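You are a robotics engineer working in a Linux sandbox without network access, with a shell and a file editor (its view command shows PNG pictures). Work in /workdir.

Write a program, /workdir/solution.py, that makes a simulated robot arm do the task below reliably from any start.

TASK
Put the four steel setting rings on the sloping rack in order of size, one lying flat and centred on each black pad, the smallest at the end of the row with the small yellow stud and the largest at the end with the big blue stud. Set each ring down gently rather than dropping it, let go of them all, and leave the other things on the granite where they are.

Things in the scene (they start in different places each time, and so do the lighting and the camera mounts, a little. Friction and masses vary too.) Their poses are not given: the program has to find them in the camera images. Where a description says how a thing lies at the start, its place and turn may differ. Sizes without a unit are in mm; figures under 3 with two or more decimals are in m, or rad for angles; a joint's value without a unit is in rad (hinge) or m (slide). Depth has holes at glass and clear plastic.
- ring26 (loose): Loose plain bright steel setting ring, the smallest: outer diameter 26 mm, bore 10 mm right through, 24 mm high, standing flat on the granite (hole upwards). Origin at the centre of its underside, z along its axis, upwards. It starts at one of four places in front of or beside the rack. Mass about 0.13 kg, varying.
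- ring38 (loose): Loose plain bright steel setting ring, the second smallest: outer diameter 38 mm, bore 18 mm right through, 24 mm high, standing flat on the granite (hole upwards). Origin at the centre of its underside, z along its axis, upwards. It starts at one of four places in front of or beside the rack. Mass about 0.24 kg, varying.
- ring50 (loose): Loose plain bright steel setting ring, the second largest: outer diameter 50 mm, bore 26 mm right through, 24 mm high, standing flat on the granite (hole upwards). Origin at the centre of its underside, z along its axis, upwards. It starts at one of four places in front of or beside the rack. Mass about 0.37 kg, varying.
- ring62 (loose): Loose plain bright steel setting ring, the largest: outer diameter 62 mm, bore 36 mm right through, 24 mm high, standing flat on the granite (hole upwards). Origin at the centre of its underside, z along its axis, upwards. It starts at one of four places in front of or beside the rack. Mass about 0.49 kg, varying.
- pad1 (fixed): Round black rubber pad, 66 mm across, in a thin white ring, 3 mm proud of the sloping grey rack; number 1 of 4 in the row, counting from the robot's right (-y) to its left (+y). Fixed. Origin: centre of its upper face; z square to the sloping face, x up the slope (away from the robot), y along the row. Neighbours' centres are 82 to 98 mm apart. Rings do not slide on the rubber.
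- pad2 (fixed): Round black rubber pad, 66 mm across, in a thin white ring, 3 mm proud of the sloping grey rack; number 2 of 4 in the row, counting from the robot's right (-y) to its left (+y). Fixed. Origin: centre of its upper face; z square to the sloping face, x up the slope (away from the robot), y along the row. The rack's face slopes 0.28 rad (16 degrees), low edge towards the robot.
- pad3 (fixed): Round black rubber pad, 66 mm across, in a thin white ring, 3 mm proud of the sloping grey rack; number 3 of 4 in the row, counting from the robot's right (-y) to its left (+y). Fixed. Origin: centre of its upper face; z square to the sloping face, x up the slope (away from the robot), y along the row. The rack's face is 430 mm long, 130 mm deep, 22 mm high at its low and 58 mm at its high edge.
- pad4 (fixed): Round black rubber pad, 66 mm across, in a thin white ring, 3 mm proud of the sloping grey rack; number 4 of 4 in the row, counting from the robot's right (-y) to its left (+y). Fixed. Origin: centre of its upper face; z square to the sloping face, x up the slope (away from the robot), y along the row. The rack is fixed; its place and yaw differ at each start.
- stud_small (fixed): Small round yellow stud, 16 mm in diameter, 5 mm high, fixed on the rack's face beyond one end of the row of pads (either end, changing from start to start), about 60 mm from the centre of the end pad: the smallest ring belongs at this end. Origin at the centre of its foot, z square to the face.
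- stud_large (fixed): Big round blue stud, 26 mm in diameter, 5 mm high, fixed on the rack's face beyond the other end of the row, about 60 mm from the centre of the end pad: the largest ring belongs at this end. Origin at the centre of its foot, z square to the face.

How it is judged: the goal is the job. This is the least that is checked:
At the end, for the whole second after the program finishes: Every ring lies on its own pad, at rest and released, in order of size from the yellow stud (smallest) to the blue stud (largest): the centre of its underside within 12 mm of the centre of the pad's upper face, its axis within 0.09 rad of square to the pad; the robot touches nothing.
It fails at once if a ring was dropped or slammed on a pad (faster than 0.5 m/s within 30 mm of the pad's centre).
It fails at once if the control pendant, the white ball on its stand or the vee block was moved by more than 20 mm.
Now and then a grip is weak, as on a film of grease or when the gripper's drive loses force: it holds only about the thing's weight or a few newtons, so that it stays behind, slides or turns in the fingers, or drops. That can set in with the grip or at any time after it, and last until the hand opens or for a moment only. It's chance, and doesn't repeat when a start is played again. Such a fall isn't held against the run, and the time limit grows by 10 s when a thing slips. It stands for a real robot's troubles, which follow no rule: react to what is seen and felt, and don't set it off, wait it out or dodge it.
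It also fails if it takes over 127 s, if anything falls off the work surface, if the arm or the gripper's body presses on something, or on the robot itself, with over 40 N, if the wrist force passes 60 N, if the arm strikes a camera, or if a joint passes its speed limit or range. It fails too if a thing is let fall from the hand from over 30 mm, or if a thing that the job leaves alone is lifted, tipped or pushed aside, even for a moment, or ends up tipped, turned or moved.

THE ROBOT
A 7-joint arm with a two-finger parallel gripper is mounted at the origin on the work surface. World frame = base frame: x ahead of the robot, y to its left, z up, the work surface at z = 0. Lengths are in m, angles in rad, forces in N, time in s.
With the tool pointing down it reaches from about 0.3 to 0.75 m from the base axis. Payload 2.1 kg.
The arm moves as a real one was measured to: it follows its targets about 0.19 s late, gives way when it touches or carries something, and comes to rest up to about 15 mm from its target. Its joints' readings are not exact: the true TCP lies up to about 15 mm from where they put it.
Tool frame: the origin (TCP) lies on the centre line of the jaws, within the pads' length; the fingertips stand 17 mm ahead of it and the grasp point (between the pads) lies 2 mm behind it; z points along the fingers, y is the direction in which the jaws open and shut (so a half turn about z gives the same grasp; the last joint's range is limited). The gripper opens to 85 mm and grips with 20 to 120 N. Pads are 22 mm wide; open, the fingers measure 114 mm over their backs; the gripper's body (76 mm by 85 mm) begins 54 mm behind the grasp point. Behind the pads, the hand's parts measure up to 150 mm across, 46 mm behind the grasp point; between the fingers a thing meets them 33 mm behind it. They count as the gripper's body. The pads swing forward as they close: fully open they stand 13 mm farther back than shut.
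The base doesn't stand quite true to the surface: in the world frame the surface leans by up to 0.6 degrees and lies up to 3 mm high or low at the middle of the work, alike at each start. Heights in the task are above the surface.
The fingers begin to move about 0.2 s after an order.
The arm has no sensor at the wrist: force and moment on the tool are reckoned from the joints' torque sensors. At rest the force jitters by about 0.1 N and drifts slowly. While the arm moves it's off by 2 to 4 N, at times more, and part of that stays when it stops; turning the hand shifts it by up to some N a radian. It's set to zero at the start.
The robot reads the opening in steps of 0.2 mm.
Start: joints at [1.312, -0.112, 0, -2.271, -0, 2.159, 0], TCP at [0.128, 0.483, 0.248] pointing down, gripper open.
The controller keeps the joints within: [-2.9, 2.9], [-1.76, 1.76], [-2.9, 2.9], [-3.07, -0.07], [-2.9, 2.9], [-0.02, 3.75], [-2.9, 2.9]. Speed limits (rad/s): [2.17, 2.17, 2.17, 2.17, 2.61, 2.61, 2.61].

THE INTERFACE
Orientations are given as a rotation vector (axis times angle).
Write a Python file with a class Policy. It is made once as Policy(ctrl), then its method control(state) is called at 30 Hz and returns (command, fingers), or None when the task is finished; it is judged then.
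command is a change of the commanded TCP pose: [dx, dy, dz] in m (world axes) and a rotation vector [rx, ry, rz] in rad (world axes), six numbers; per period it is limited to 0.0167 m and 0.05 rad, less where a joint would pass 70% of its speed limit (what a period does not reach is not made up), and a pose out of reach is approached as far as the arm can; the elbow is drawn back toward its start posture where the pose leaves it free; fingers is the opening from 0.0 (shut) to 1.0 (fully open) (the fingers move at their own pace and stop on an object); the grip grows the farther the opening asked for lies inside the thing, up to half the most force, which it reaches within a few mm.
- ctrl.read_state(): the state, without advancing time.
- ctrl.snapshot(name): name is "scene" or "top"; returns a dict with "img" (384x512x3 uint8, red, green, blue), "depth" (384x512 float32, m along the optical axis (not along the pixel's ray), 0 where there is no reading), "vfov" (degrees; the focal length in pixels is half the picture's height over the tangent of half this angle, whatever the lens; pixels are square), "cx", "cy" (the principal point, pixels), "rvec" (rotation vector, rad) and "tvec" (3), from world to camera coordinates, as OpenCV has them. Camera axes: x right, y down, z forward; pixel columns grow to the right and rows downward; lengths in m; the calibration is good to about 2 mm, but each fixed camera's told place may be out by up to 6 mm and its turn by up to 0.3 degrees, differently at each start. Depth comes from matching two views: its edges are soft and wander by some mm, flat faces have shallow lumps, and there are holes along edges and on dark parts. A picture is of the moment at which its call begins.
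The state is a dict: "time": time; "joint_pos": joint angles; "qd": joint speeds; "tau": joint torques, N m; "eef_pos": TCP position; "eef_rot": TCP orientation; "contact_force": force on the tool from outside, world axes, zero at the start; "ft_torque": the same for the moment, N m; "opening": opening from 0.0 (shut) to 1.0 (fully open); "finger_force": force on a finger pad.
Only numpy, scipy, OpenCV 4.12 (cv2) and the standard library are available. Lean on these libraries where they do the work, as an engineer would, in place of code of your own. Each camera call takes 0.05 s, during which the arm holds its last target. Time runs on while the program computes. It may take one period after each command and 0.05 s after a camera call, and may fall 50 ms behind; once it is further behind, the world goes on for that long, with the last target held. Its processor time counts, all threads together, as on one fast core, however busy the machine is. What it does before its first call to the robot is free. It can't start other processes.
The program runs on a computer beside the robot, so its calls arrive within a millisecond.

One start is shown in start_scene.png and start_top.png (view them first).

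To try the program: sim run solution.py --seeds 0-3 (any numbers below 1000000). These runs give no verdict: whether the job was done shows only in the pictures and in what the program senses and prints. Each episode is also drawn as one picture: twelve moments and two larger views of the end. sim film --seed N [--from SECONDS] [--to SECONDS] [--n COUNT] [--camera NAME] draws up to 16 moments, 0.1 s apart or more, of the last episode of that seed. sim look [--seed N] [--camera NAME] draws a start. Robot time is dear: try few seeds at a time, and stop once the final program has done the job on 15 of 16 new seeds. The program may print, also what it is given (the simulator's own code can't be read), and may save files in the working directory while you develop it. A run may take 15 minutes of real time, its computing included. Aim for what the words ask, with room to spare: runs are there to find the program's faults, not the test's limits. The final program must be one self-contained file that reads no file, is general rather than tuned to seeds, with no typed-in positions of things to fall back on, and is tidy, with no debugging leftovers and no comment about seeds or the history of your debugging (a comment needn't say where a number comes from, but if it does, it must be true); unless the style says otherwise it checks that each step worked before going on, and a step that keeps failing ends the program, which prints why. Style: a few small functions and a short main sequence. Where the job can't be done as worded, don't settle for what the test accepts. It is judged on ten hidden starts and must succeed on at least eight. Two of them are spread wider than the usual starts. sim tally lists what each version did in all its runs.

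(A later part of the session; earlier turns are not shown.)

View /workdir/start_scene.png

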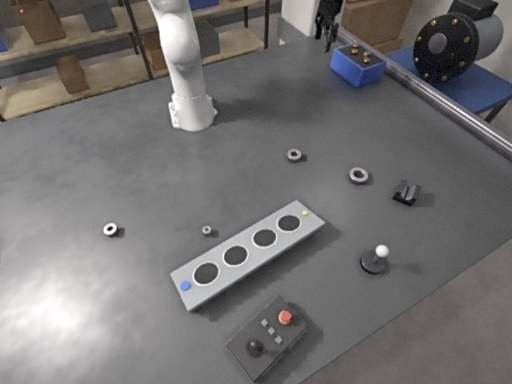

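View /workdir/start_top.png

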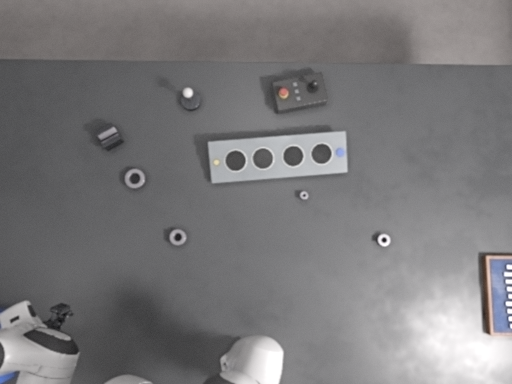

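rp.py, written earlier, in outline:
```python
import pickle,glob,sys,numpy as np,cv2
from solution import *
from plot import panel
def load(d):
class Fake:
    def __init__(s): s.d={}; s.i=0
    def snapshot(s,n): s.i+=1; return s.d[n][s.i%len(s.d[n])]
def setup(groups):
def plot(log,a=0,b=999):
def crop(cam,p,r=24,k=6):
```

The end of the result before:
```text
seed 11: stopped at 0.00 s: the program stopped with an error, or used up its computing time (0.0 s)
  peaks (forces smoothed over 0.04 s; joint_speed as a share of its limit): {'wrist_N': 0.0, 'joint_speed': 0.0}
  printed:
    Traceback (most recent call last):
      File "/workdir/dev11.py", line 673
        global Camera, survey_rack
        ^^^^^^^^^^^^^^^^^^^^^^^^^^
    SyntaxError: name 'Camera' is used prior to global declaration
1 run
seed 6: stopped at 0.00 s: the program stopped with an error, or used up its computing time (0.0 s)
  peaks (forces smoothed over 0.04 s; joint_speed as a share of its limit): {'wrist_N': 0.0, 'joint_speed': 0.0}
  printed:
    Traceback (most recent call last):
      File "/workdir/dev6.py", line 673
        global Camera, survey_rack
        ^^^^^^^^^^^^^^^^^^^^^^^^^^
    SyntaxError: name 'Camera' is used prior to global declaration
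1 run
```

```bash
cd /workdir; sed -i '/^    global Camera/d; s/^    """stage after.*/    global Camera, survey_rack/' ex3_tail.py
cat > st.sh <<'E'
(cat solution.py; echo "STAGE=$2"; cat ex3_tail.py rec_tail.py) > dev$1.py; python3 -m py_compile dev$1.py && sim run dev$1.py --seeds $1 > out$1.txt
E
sh st.sh 11 "{.062:(-.078,0,.012),.026:(-.068,0,.012)}"; sh st.sh 6 "{.05:(-.07,0,.012),.038:(-.02,.04,.012)}"; grep -hv "fingers 0" out11.txt out6.txt
```

```text
seed 11: ran (31.9 s, 0.47 s of it while the program computed)
  peaks (forces smoothed over 0.04 s; joint_speed as a share of its limit): {'wrist_N': 13.94, 'joint_speed': 0.49}
  printed:
    rec /workdir/data/r203839
      find 62.0 0.84
      clearance 20.0 0.02
      t 4.5 offset [-8.7  3.6 -9. ]
      t 7.7 grip 60.3 67 [ 1.9 -1.4 -0.5]
      find 26.0 0.79
      clearance 20.0 0.01
      t 16.6 offset [-18.3   2.  -12.9]
      t 19.8 grip 23.6 59 [ 0.2  0.8 -1.6]
    STAGED 30.2
      find 62.0 0.42
    Giving up: the 62.0 mm ring is not seen lying flat.
seed 11 drawn, picture: /workdir/pics/film_29_11.png
1 run
seed 6: ran (29.82 s, 0.62 s of it while the program computed)
  peaks (forces smoothed over 0.04 s; joint_speed as a share of its limit): {'wrist_N': 9.38, 'joint_speed': 0.56}
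  printed:
    rec /workdir/data/r247623
      find 50.0 0.87
      clearance 20.0 0.01
      t 3.7 offset [-8.2  8.2 -9. ]
      t 6.9 grip 47.9 63 [0.9 1.9 1.4]
      find 38.0 0.83
      clearance 20.0 0.02
      t 14.7 offset [ 0.3  8.1 -7. ]
      t 17.9 grip 35.3 61 [ 1.1 -1.2  1.3]
    STAGED 27.9583
      find 26.0 0.79
      find 38.0 0.39
    Giving up: the 38.0 mm ring is not seen lying flat.
seed 6 drawn, picture: /workdir/pics/film_30_6.png
1 run
```

```bash
cd /workdir; cp -r data/r203839 data/stageA; cp -r data/r247623 data/stageB; cat > t16.py <<'E'
from rp import *
rows=[]
for r in sys.argv[1:]:
  log,G=load(r); c,sc,top,pads=setup(G); last={g[0]:g[2] for g in G}
  c.d=last; sc.look(); top.look(); mid=np.mean([p.origin for p in pads.values()],0)
  rows.append(np.hstack([crop(k,mid,85,3) for k in(sc,top)]))
cv2.imwrite('pics/d.png',np.hstack(rows))
E
python3 t16.py stageA stageB
```

View /workdir/pics/d.png

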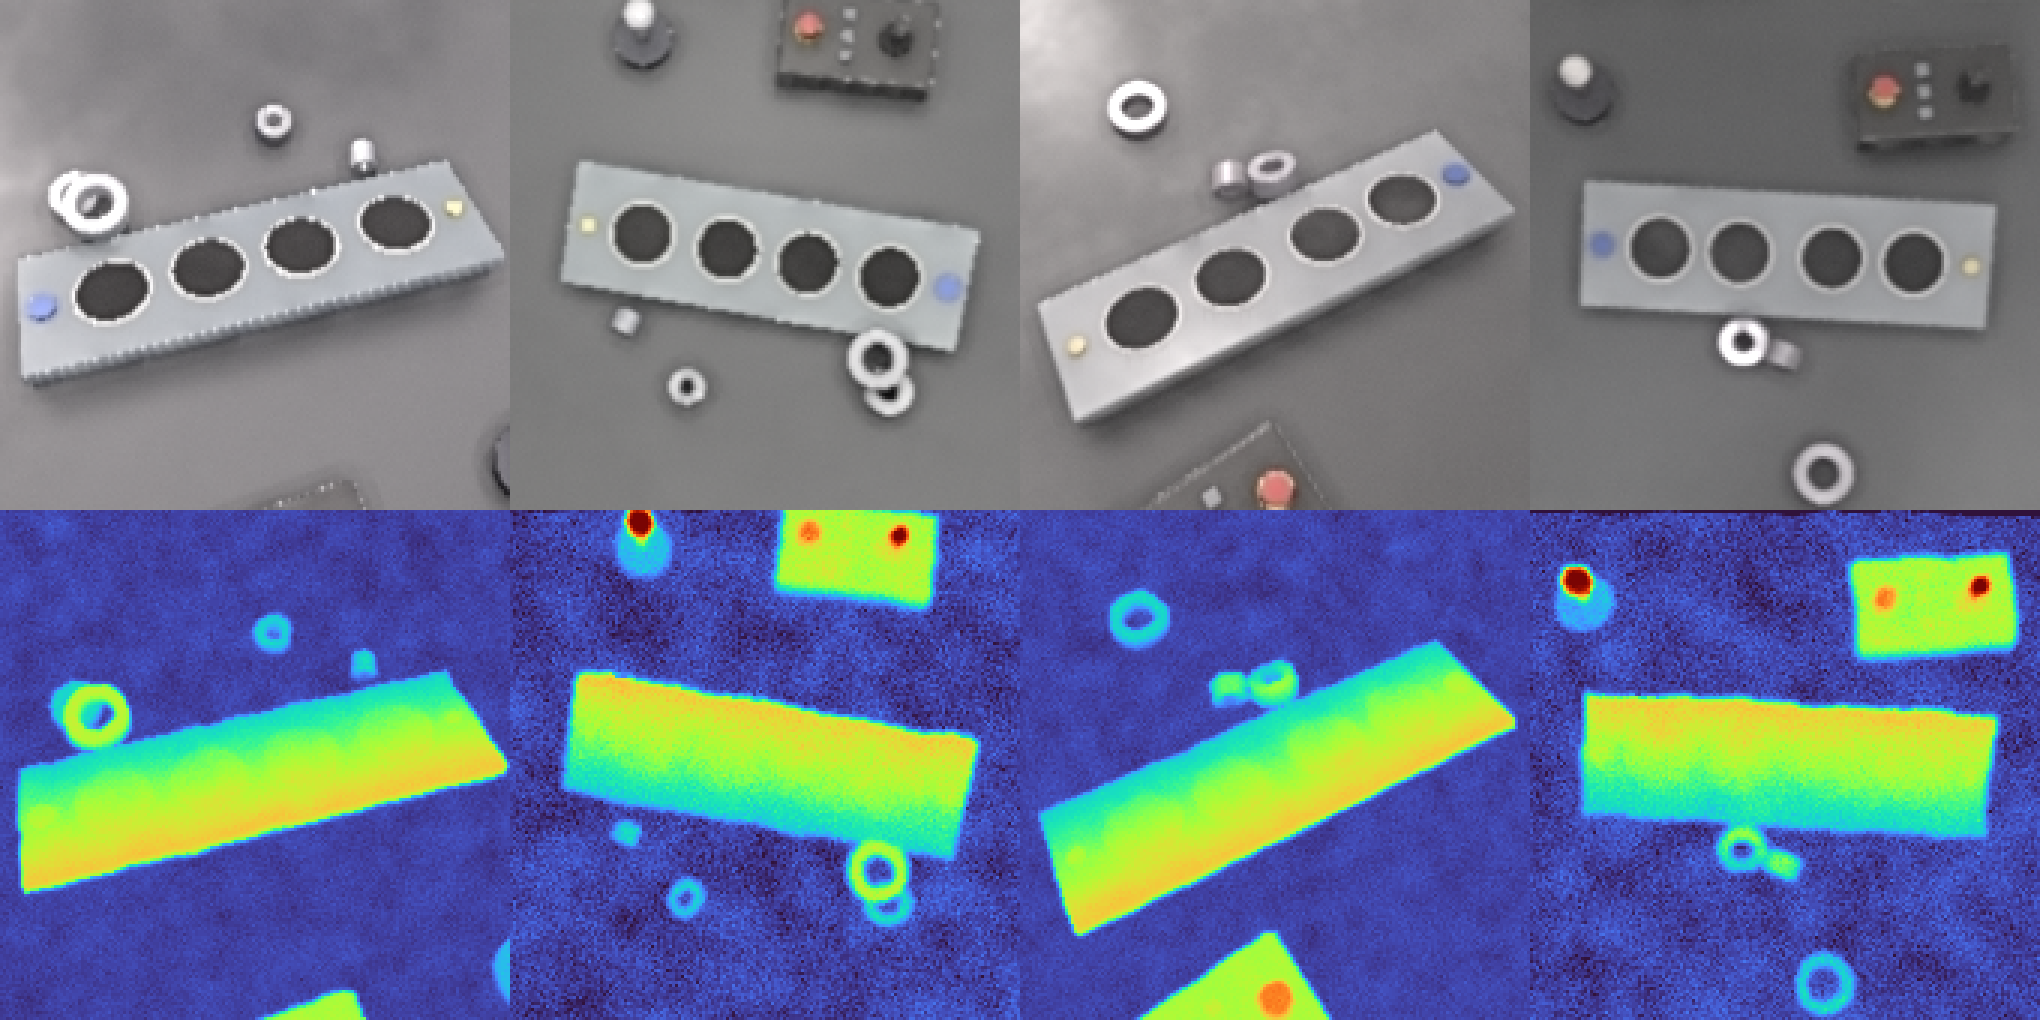

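```bash
cd /workdir; cat > t17.py <<'E'
from rp import *
def supports(pads):
    rack = Frame(np.mean([pad.origin for pad in pads.values()], axis=0), pads[min(pads)].axes)
    edge = rack.origin - rack.axes @ [0.065, 0, 0.003]
    S=[(Frame(WORK_CENTRE, np.eye(3)), WORK_HALF), (rack, (0.065, 0.22))]
    for tilt in (0,.4,.5,.6,.7):
        axes=rack.axes@Rotation.from_rotvec([0,SLOPE-tilt,0]).as_matrix()
        S.append((Frame(edge-.015*axes[:,0],axes),(.02,.22)))
    return S
for r in ('stageA','stageB','r237112','r194775'):
  log,G=load(r); c,sc,top,pads=setup(G); c.d={g[0]:g[2] for g in G}; sc.look(); top.look()
  for d in BORES:
    M=[match_ring([sc,top],p,d,h,COARSE) for p,h in supports(pads)]; print(r,d,np.round([m[0] for m in M],2),end=' ')
    ring=max(M,key=lambda m:m[0])[1]
    if r[0]=='r':
      for cams,w in(([sc],False),([sc],True),([top],False),([top],True),([sc,top],False),([sc,top],True)):
        s,f=match_ring(cams,ring,d,(.006,.006),FINE,w); print('%.2f'%s,mm(local(pads[d],f.origin))[:2],end=' ')
    print()
E
python3 t17.py; python3 t16.py r237112 r194775
```

View /workdir/pics/d.png

```text
stageA 0.026 [0.69 0.32 0.29 0.48 0.55 0.57 0.51] 
stageA 0.038 [0.83 0.16 0.18 0.2  0.19 0.19 0.18] 
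stageA 0.05 [0.52 0.18 0.29 0.29 0.28 0.26 0.25] 
stageA 0.062 [0.42 0.19 0.85 0.68 0.65 0.62 0.59] 
stageB 0.026 [0.8  0.25 0.4  0.56 0.5  0.44 0.38] 
stageB 0.038 [0.39 0.17 0.34 0.37 0.28 0.23 0.23] 
stageB 0.05 [0.58 0.16 0.47 0.75 0.79 0.71 0.6 ] 
stageB 0.062 [0.9  0.18 0.24 0.25 0.35 0.43 0.42] 
r237112 0.026 [0.45 0.68 0.12 0.1  0.1  0.09 0.1 ] 0.44 [ 9.  -3.5] 0.58 [ 8.  -2.5] 0.96 [ 4.  -1.5] 0.91 [ 3.5 -1. ] 0.61 [ 5.  -1.5] 0.68 [ 4.5 -1.5] 
r237112 0.038 [0.38 0.68 0.07 0.08 0.07 0.08 0.08] 0.44 [ 1.7 -0. ] 0.58 [ 1.2 -1. ] 0.94 [-1.3 -0. ] 0.89 [-2.3  0.5] 0.65 [-0.3 -0. ] 0.69 [-1.3 -0. ] 
r237112 0.05 [0.34 0.71 0.06 0.05 0.07 0.07 0.07] 0.46 [ 5.3 -0.5] 0.59 [ 4.8 -2. ] 0.87 [ 1.3 -0.5] 0.88 [ 1.8 -0.5] 0.62 [ 2.3 -0.5] 0.71 [ 2.8 -1. ] 
r237112 0.062 [0.3  0.69 0.06 0.06 0.07 0.06 0.07] 0.51 [ 4.5 -3.5] 0.60 [ 3.  -3.5] 0.77 [-0.5 -1. ] 0.84 [ 0.5 -1.5] 0.58 [ 1. -2.] 0.70 [ 1. -2.] 
r194775 0.026 [0.45 0.76 0.12 0.09 0.1  0.09 0.06] 0.61 [ 3.  -2.2] 0.70 [ 3.  -1.7] 0.96 [ 0.5 -1.3] 0.87 [ 1.5 -0.3] 0.76 [ 1.5 -1.8] 0.77 [ 2.  -1.2] 
r194775 0.038 [0.38 0.72 0.09 0.08 0.07 0.07 0.09] 0.42 [-1.  -1.7] 0.59 [-1.  -0.7] 0.96 [-3.  -0.3] 0.92 [-3.5 -0.7] 0.67 [-2.  -0.8] 0.74 [-2.5 -0.7] 
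r194775 0.05 [0.31 0.73 0.08 0.07 0.07 0.07 0.07] 0.61 [-0.5 -4.3] 0.68 [-0.  -3.8] 0.85 [-1.  -2.3] 0.86 [-1.5 -1.8] 0.71 [-1.  -2.8] 0.75 [-1.  -2.8] 
r194775 0.062 [0.3  0.71 0.04 0.07 0.07 0.07 0.07] 0.58 [ 3.  -4.8] 0.68 [ 3.  -3.8] 0.73 [ 1.  -0.3] 0.81 [ 0.5 -0.3] 0.62 [ 1.5 -2.3] 0.71 [ 1.5 -1.8]
```

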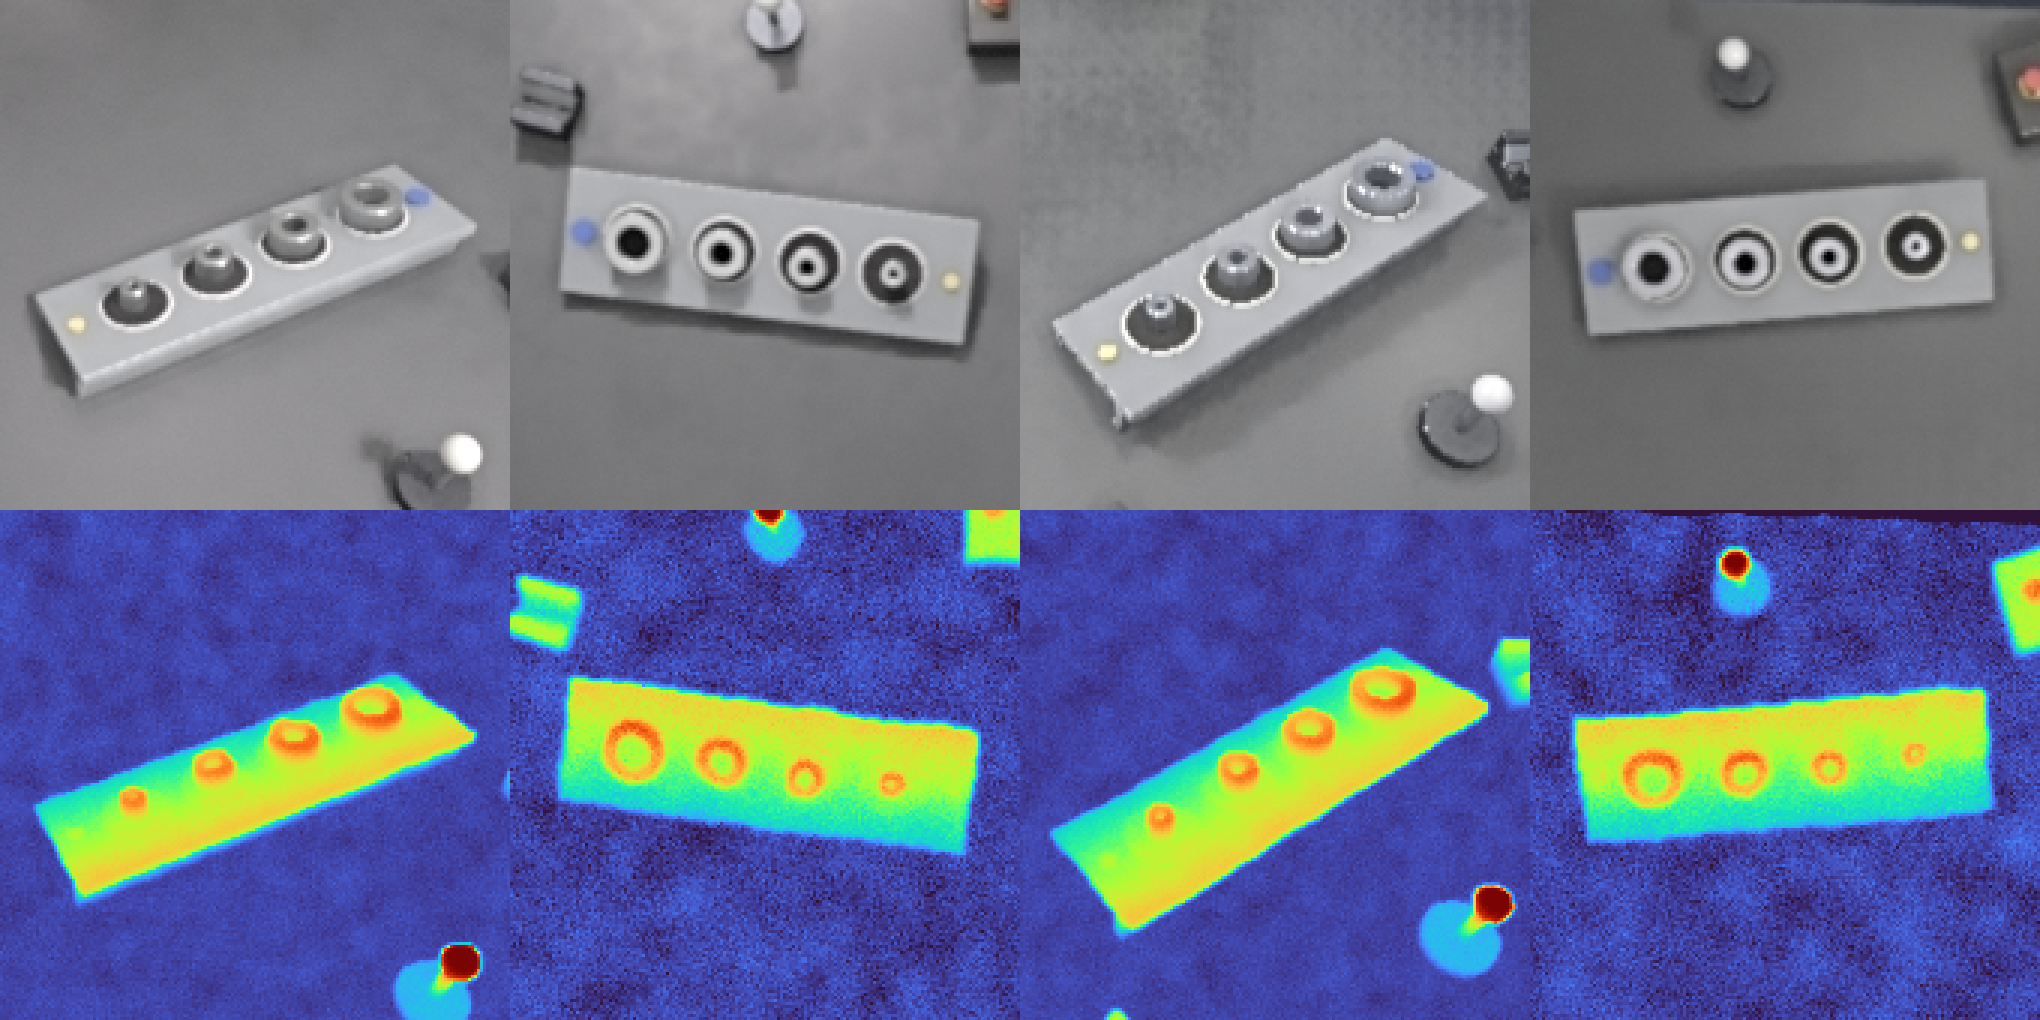

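```bash
cd /workdir; cat > t18.py <<'E'
exec(open('t17.py').read().split('for r in')[0])
import os
for r in sorted(os.listdir('data')):
  if not os.path.isdir('data/'+r): continue
  log,G=load(r); c,sc,top,pads=setup(G)
  for k in (0,1):
    if k:
      if G[-1][0]!='top': continue
      c.d={g[0]:g[2] for g in G}; sc.look(); top.look()
    o=[]
    for d in BORES:
      M=[match_ring([sc,top],p,d,h,COARSE) for p,h in supports(pads)]; s,ring=max(M,key=lambda m:m[0])
      ring=match_ring([sc,top],ring,d,(.004,.004),FINE)[1]
      rad=np.hypot(*cells((d/2,d/2),.001)); b=top.brightness(grid(raised(ring,RING_HEIGHT),(d/2,d/2),.001))
      o.append('%.2f(%.2f) %.2f |'%(s,max(m[0] for m in M[2:]),b[rad<.35*BORES[d]].mean()/b[abs(rad-(d+BORES[d])/4)<.002].mean()))
    print(r,k,*o)
E
OMP_NUM_THREADS=1 python3 t18.py; sed -n 1,140p solution.py
```

```text
r1 0 0.78(0.15) 0.57 | 0.81(0.14) 0.35 | 0.81(0.09) 0.26 | 0.86(0.08) 0.39 |
r194775 0 0.90(0.12) 0.52 | 0.83(0.12) 0.28 | 0.86(0.09) 0.22 | 0.80(0.07) 0.29 |
r194775 1 0.76(0.12) 0.54 | 0.72(0.09) 0.18 | 0.73(0.08) 0.10 | 0.71(0.07) 0.15 |
r203839 0 0.81(0.30) 0.72 | 0.86(0.22) 0.33 | 0.85(0.19) 0.23 | 0.85(0.17) 0.30 |
r203839 1 0.69(0.57) 1.12 | 0.83(0.20) 0.30 | 0.52(0.29) 0.38 | 0.85(0.85) 0.28 |
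r210077 0 0.82(0.12) 0.55 | 0.80(0.08) 0.22 | 0.83(0.09) 0.16 | 0.86(0.07) 0.26 |
r210077 1 0.73(0.10) 0.56 | 0.64(0.08) 0.20 | 0.70(0.07) 0.09 | 0.69(0.07) 0.10 |
r218342 0 0.84(0.15) 0.58 | 0.83(0.14) 0.32 | 0.84(0.12) 0.23 | 0.83(0.11) 0.28 |
r218342 1 0.68(0.16) 0.54 | 0.68(0.13) 0.21 | 0.73(0.13) 0.10 | 0.73(0.10) 0.10 |
r224500 0 0.86(0.18) 0.60 | 0.84(0.13) 0.27 | 0.79(0.12) 0.26 | 0.88(0.11) 0.30 |
r224500 1 0.74(0.18) 0.56 | 0.79(0.13) 0.19 | 0.80(0.10) 0.11 | 0.78(0.11) 0.24 |
r229959 0 0.78(0.14) 0.65 | 0.85(0.10) 0.32 | 0.83(0.08) 0.26 | 0.90(0.07) 0.35 |
r233996 0 0.83(0.15) 0.69 | 0.86(0.11) 0.23 | 0.85(0.09) 0.22 | 0.78(0.08) 0.31 |
r233996 1 0.76(0.13) 0.57 | 0.76(0.10) 0.16 | 0.76(0.07) 0.11 | 0.72(0.07) 0.15 |
r237112 0 0.80(0.15) 0.58 | 0.82(0.15) 0.22 | 0.82(0.16) 0.20 | 0.86(0.16) 0.26 |
r237112 1 0.68(0.12) 0.53 | 0.68(0.08) 0.20 | 0.71(0.07) 0.10 | 0.69(0.07) 0.11 |
r247623 0 0.80(0.14) 0.64 | 0.84(0.11) 0.31 | 0.86(0.15) 0.31 | 0.90(0.15) 0.36 |
r247623 1 0.80(0.56) 0.64 | 0.39(0.37) 0.44 | 0.79(0.79) 0.28 | 0.90(0.43) 0.37 |
r247787 0 0.84(0.14) 0.62 | 0.87(0.10) 0.27 | 0.86(0.10) 0.19 | 0.80(0.12) 0.32 |
r247787 1 0.79(0.14) 0.57 | 0.78(0.09) 0.19 | 0.79(0.07) 0.12 | 0.76(0.07) 0.17 |
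r254286 0 0.78(0.15) 0.57 | 0.81(0.14) 0.35 | 0.81(0.09) 0.26 | 0.86(0.08) 0.39 |
r254286 1 0.77(0.16) 0.65 | 0.78(0.14) 0.24 | 0.81(0.09) 0.14 | 0.81(0.09) 0.18 |
r257859 0 0.85(0.15) 0.64 | 0.85(0.10) 0.26 | 0.81(0.08) 0.36 | 0.86(0.07) 0.40 |
r257859 1 0.79(0.15) 0.67 | 0.79(0.10) 0.29 | 0.75(0.07) 0.22 | 0.73(0.08) 0.20 |
stageA 0 0.81(0.30) 0.72 | 0.86(0.22) 0.33 | 0.85(0.19) 0.23 | 0.85(0.17) 0.30 |
stageA 1 0.69(0.57) 1.12 | 0.83(0.20) 0.30 | 0.52(0.29) 0.38 | 0.85(0.85) 0.28 |
stageB 0 0.80(0.14) 0.64 | 0.84(0.11) 0.31 | 0.86(0.15) 0.31 | 0.90(0.15) 0.36 |
stageB 1 0.80(0.56) 0.64 | 0.39(0.37) 0.44 | 0.79(0.79) 0.28 | 0.90(0.43) 0.37 |
"""Put four setting rings on the pads of a sloping rack, in order of size.

Positions are kept in the scene camera's frame, levelled so that the granite is z = 0.
The arm's own readings are off by up to 15 mm, so before each pick and each placing
the same camera measures where the fingers really are.
"""
from collections import Counter, deque, namedtuple

import cv2
import numpy as np
from scipy import ndimage
from scipy.interpolate import PchipInterpolator
from scipy.spatial.transform import Rotation

BORES = {0.026: 0.010, 0.038: 0.018, 0.050: 0.026, 0.062: 0.036}  # by outer diameter
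RING_HEIGHT = 0.024
PAD_RADIUS = 0.033
SLOPE = 0.28
STUD_DISTANCE = 0.060
FULL_OPENING = 0.085
FINGER_WIDTH = 0.022

DT = 1 / 30
LAG_STEPS = 6
LINKS = [(0, 0.333, 0), (0, 0, -90), (0, 0.316, 90), (0.0825, 0, 90),  # modified Denavit-Hartenberg a, d, alpha
         (-0.0825, 0.384, -90), (0, 0, 90), (0.088, 0, 90)]
DEAD_BANDS = np.array([0.003, 0.011, 0.003, 0.009, 0.015, 0.013, 0.012])  # a little less than friction holds back
UP = np.array([0.0, 0.0, 1.0])
WORK_CENTRE = np.array([0.5, 0.0, 0.0])
WORK_HALF = (0.32, 0.58)
COARSE, FINE = 0.002, 0.0005  # cell sizes of the search grids

TIP_CLEARANCE = 0.007  # fingertips above the ring's underside
JAW_GAP = 0.010  # between each open finger and the ring
SQUEEZE = 0.012  # how far inside the ring the fingers are ordered
LOOK_HEIGHT = 0.095  # fingertips above the ring's support, before a pick
CARRY_HEIGHT = 0.072  # ring above the granite
HOVER = 0.032  # ring above its pad
TOUCH_FORCE = 4.5
BUMP_FORCE = 30.0
FIRM_GRIP = 45.0
CENTRED = 0.006
ATTEMPTS = 4  # for each ring

Frame = namedtuple("Frame", "origin axes")  # the columns of axes are x, y, z


class StepFailed(Exception):
    """A step's check showed that it did not work."""


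def mm(value):
    return np.round(1000 * np.asarray(value), 1)


def frame_at(origin, z, x):
    """Frame with the given z axis and its x axis as near to x as that allows."""
    y = np.cross(z, x)
    y /= np.linalg.norm(y)
    return Frame(origin, np.column_stack([np.cross(y, z), y, z]))


def raised(frame, height):
    return Frame(frame.origin + height * frame.axes[:, 2], frame.axes)


def local(frame, points):
    return (points - frame.origin) @ frame.axes


def difference(a, b):
    """Shift and turn, in world axes, from frame b to frame a."""
    return np.r_[a.origin - b.origin, Rotation.from_matrix(a.axes @ b.axes.T).as_rotvec()]


def shifted(frame, change):
    return Frame(frame.origin + change[:3], Rotation.from_rotvec(change[3:]).as_matrix() @ frame.axes)


def cells(half, cell):
    """The two coordinates of a grid centred on zero."""
    rows, cols = (round(h / cell) for h in half)
    return np.mgrid[-rows:rows + 1, -cols:cols + 1] * cell


def grid(frame, half, cell):
    """World points of a grid on the frame's xy plane."""
    return frame.origin + np.dstack(cells(half, cell)) @ frame.axes[:, :2].T


def fit_plane(points, tolerances):
    """Centre and upward normal of a plane, shedding outliers in rounds."""
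    inliers = points
    for tolerance in tolerances:
        centre = inliers.mean(axis=0)
        normal = np.linalg.eigh(np.cov(inliers.T))[1][:, 0]
        inliers = points[np.abs((points - centre) @ normal) < tolerance]
    return centre, normal * np.sign(normal[2])


# ---------------------------------------------------------------- vision

class Camera:
    """A fixed camera, with a pose that can be corrected, and its latest picture."""

    def __init__(self, ctrl, name):
        self.ctrl, self.name = ctrl, name
        shot = ctrl.snapshot(name)
        self.focal = shot["depth"].shape[0] / 2 / np.tan(np.radians(shot["vfov"]) / 2)
        self.centre = np.array([shot["cx"], shot["cy"]])
        axes = Rotation.from_rotvec(shot["rvec"]).as_matrix().T
        self.pose = Frame(-axes @ shot["tvec"], axes)
        v, u = np.indices(shot["depth"].shape)
        self.rays = np.dstack([(np.dstack([u, v]) - self.centre) / self.focal, np.ones(u.shape)])
        self.look()
        self.level()

    def look(self, count=3):
        """Average a few pictures and fill the depth holes from the nearest reading."""
        shots = [self.ctrl.snapshot(self.name) for _ in range(count)]
        self.colour = np.mean([s["img"] for s in shots], axis=0, dtype=np.float32)
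        self.grey = self.colour.mean(axis=2)
        depths = np.array([s["depth"] for s in shots])
        readings = (depths > 0).sum(axis=0)
        nearest = ndimage.distance_transform_edt(readings == 0, return_distances=False, return_indices=True)
        self.depth = (depths.sum(axis=0) / np.maximum(readings, 1))[tuple(nearest)]
        self.points = self.pose.origin + (self.rays * self.depth[..., None]) @ self.pose.axes.T

    def correct(self, turn, seen, wanted):
        """Turn the camera's pose and shift it so that the point seen comes to wanted."""
        matrix = turn.as_matrix()
        self.pose = Frame(matrix @ (self.pose.origin - seen) + wanted, matrix @ self.pose.axes)
        self.points = (self.points - seen) @ matrix.T + wanted

    def level(self):
        points = self.points[np.all(np.abs(self.points - WORK_CENTRE) < (*WORK_HALF, 0.025), axis=2)]
        centre, normal = fit_plane(points, (0.008, 0.005, 0.004, 0.004))
        self.correct(Rotation.align_vectors([UP], [normal])[0], centre, centre * [1, 1, 0])

    def sample(self, layer, points):
```

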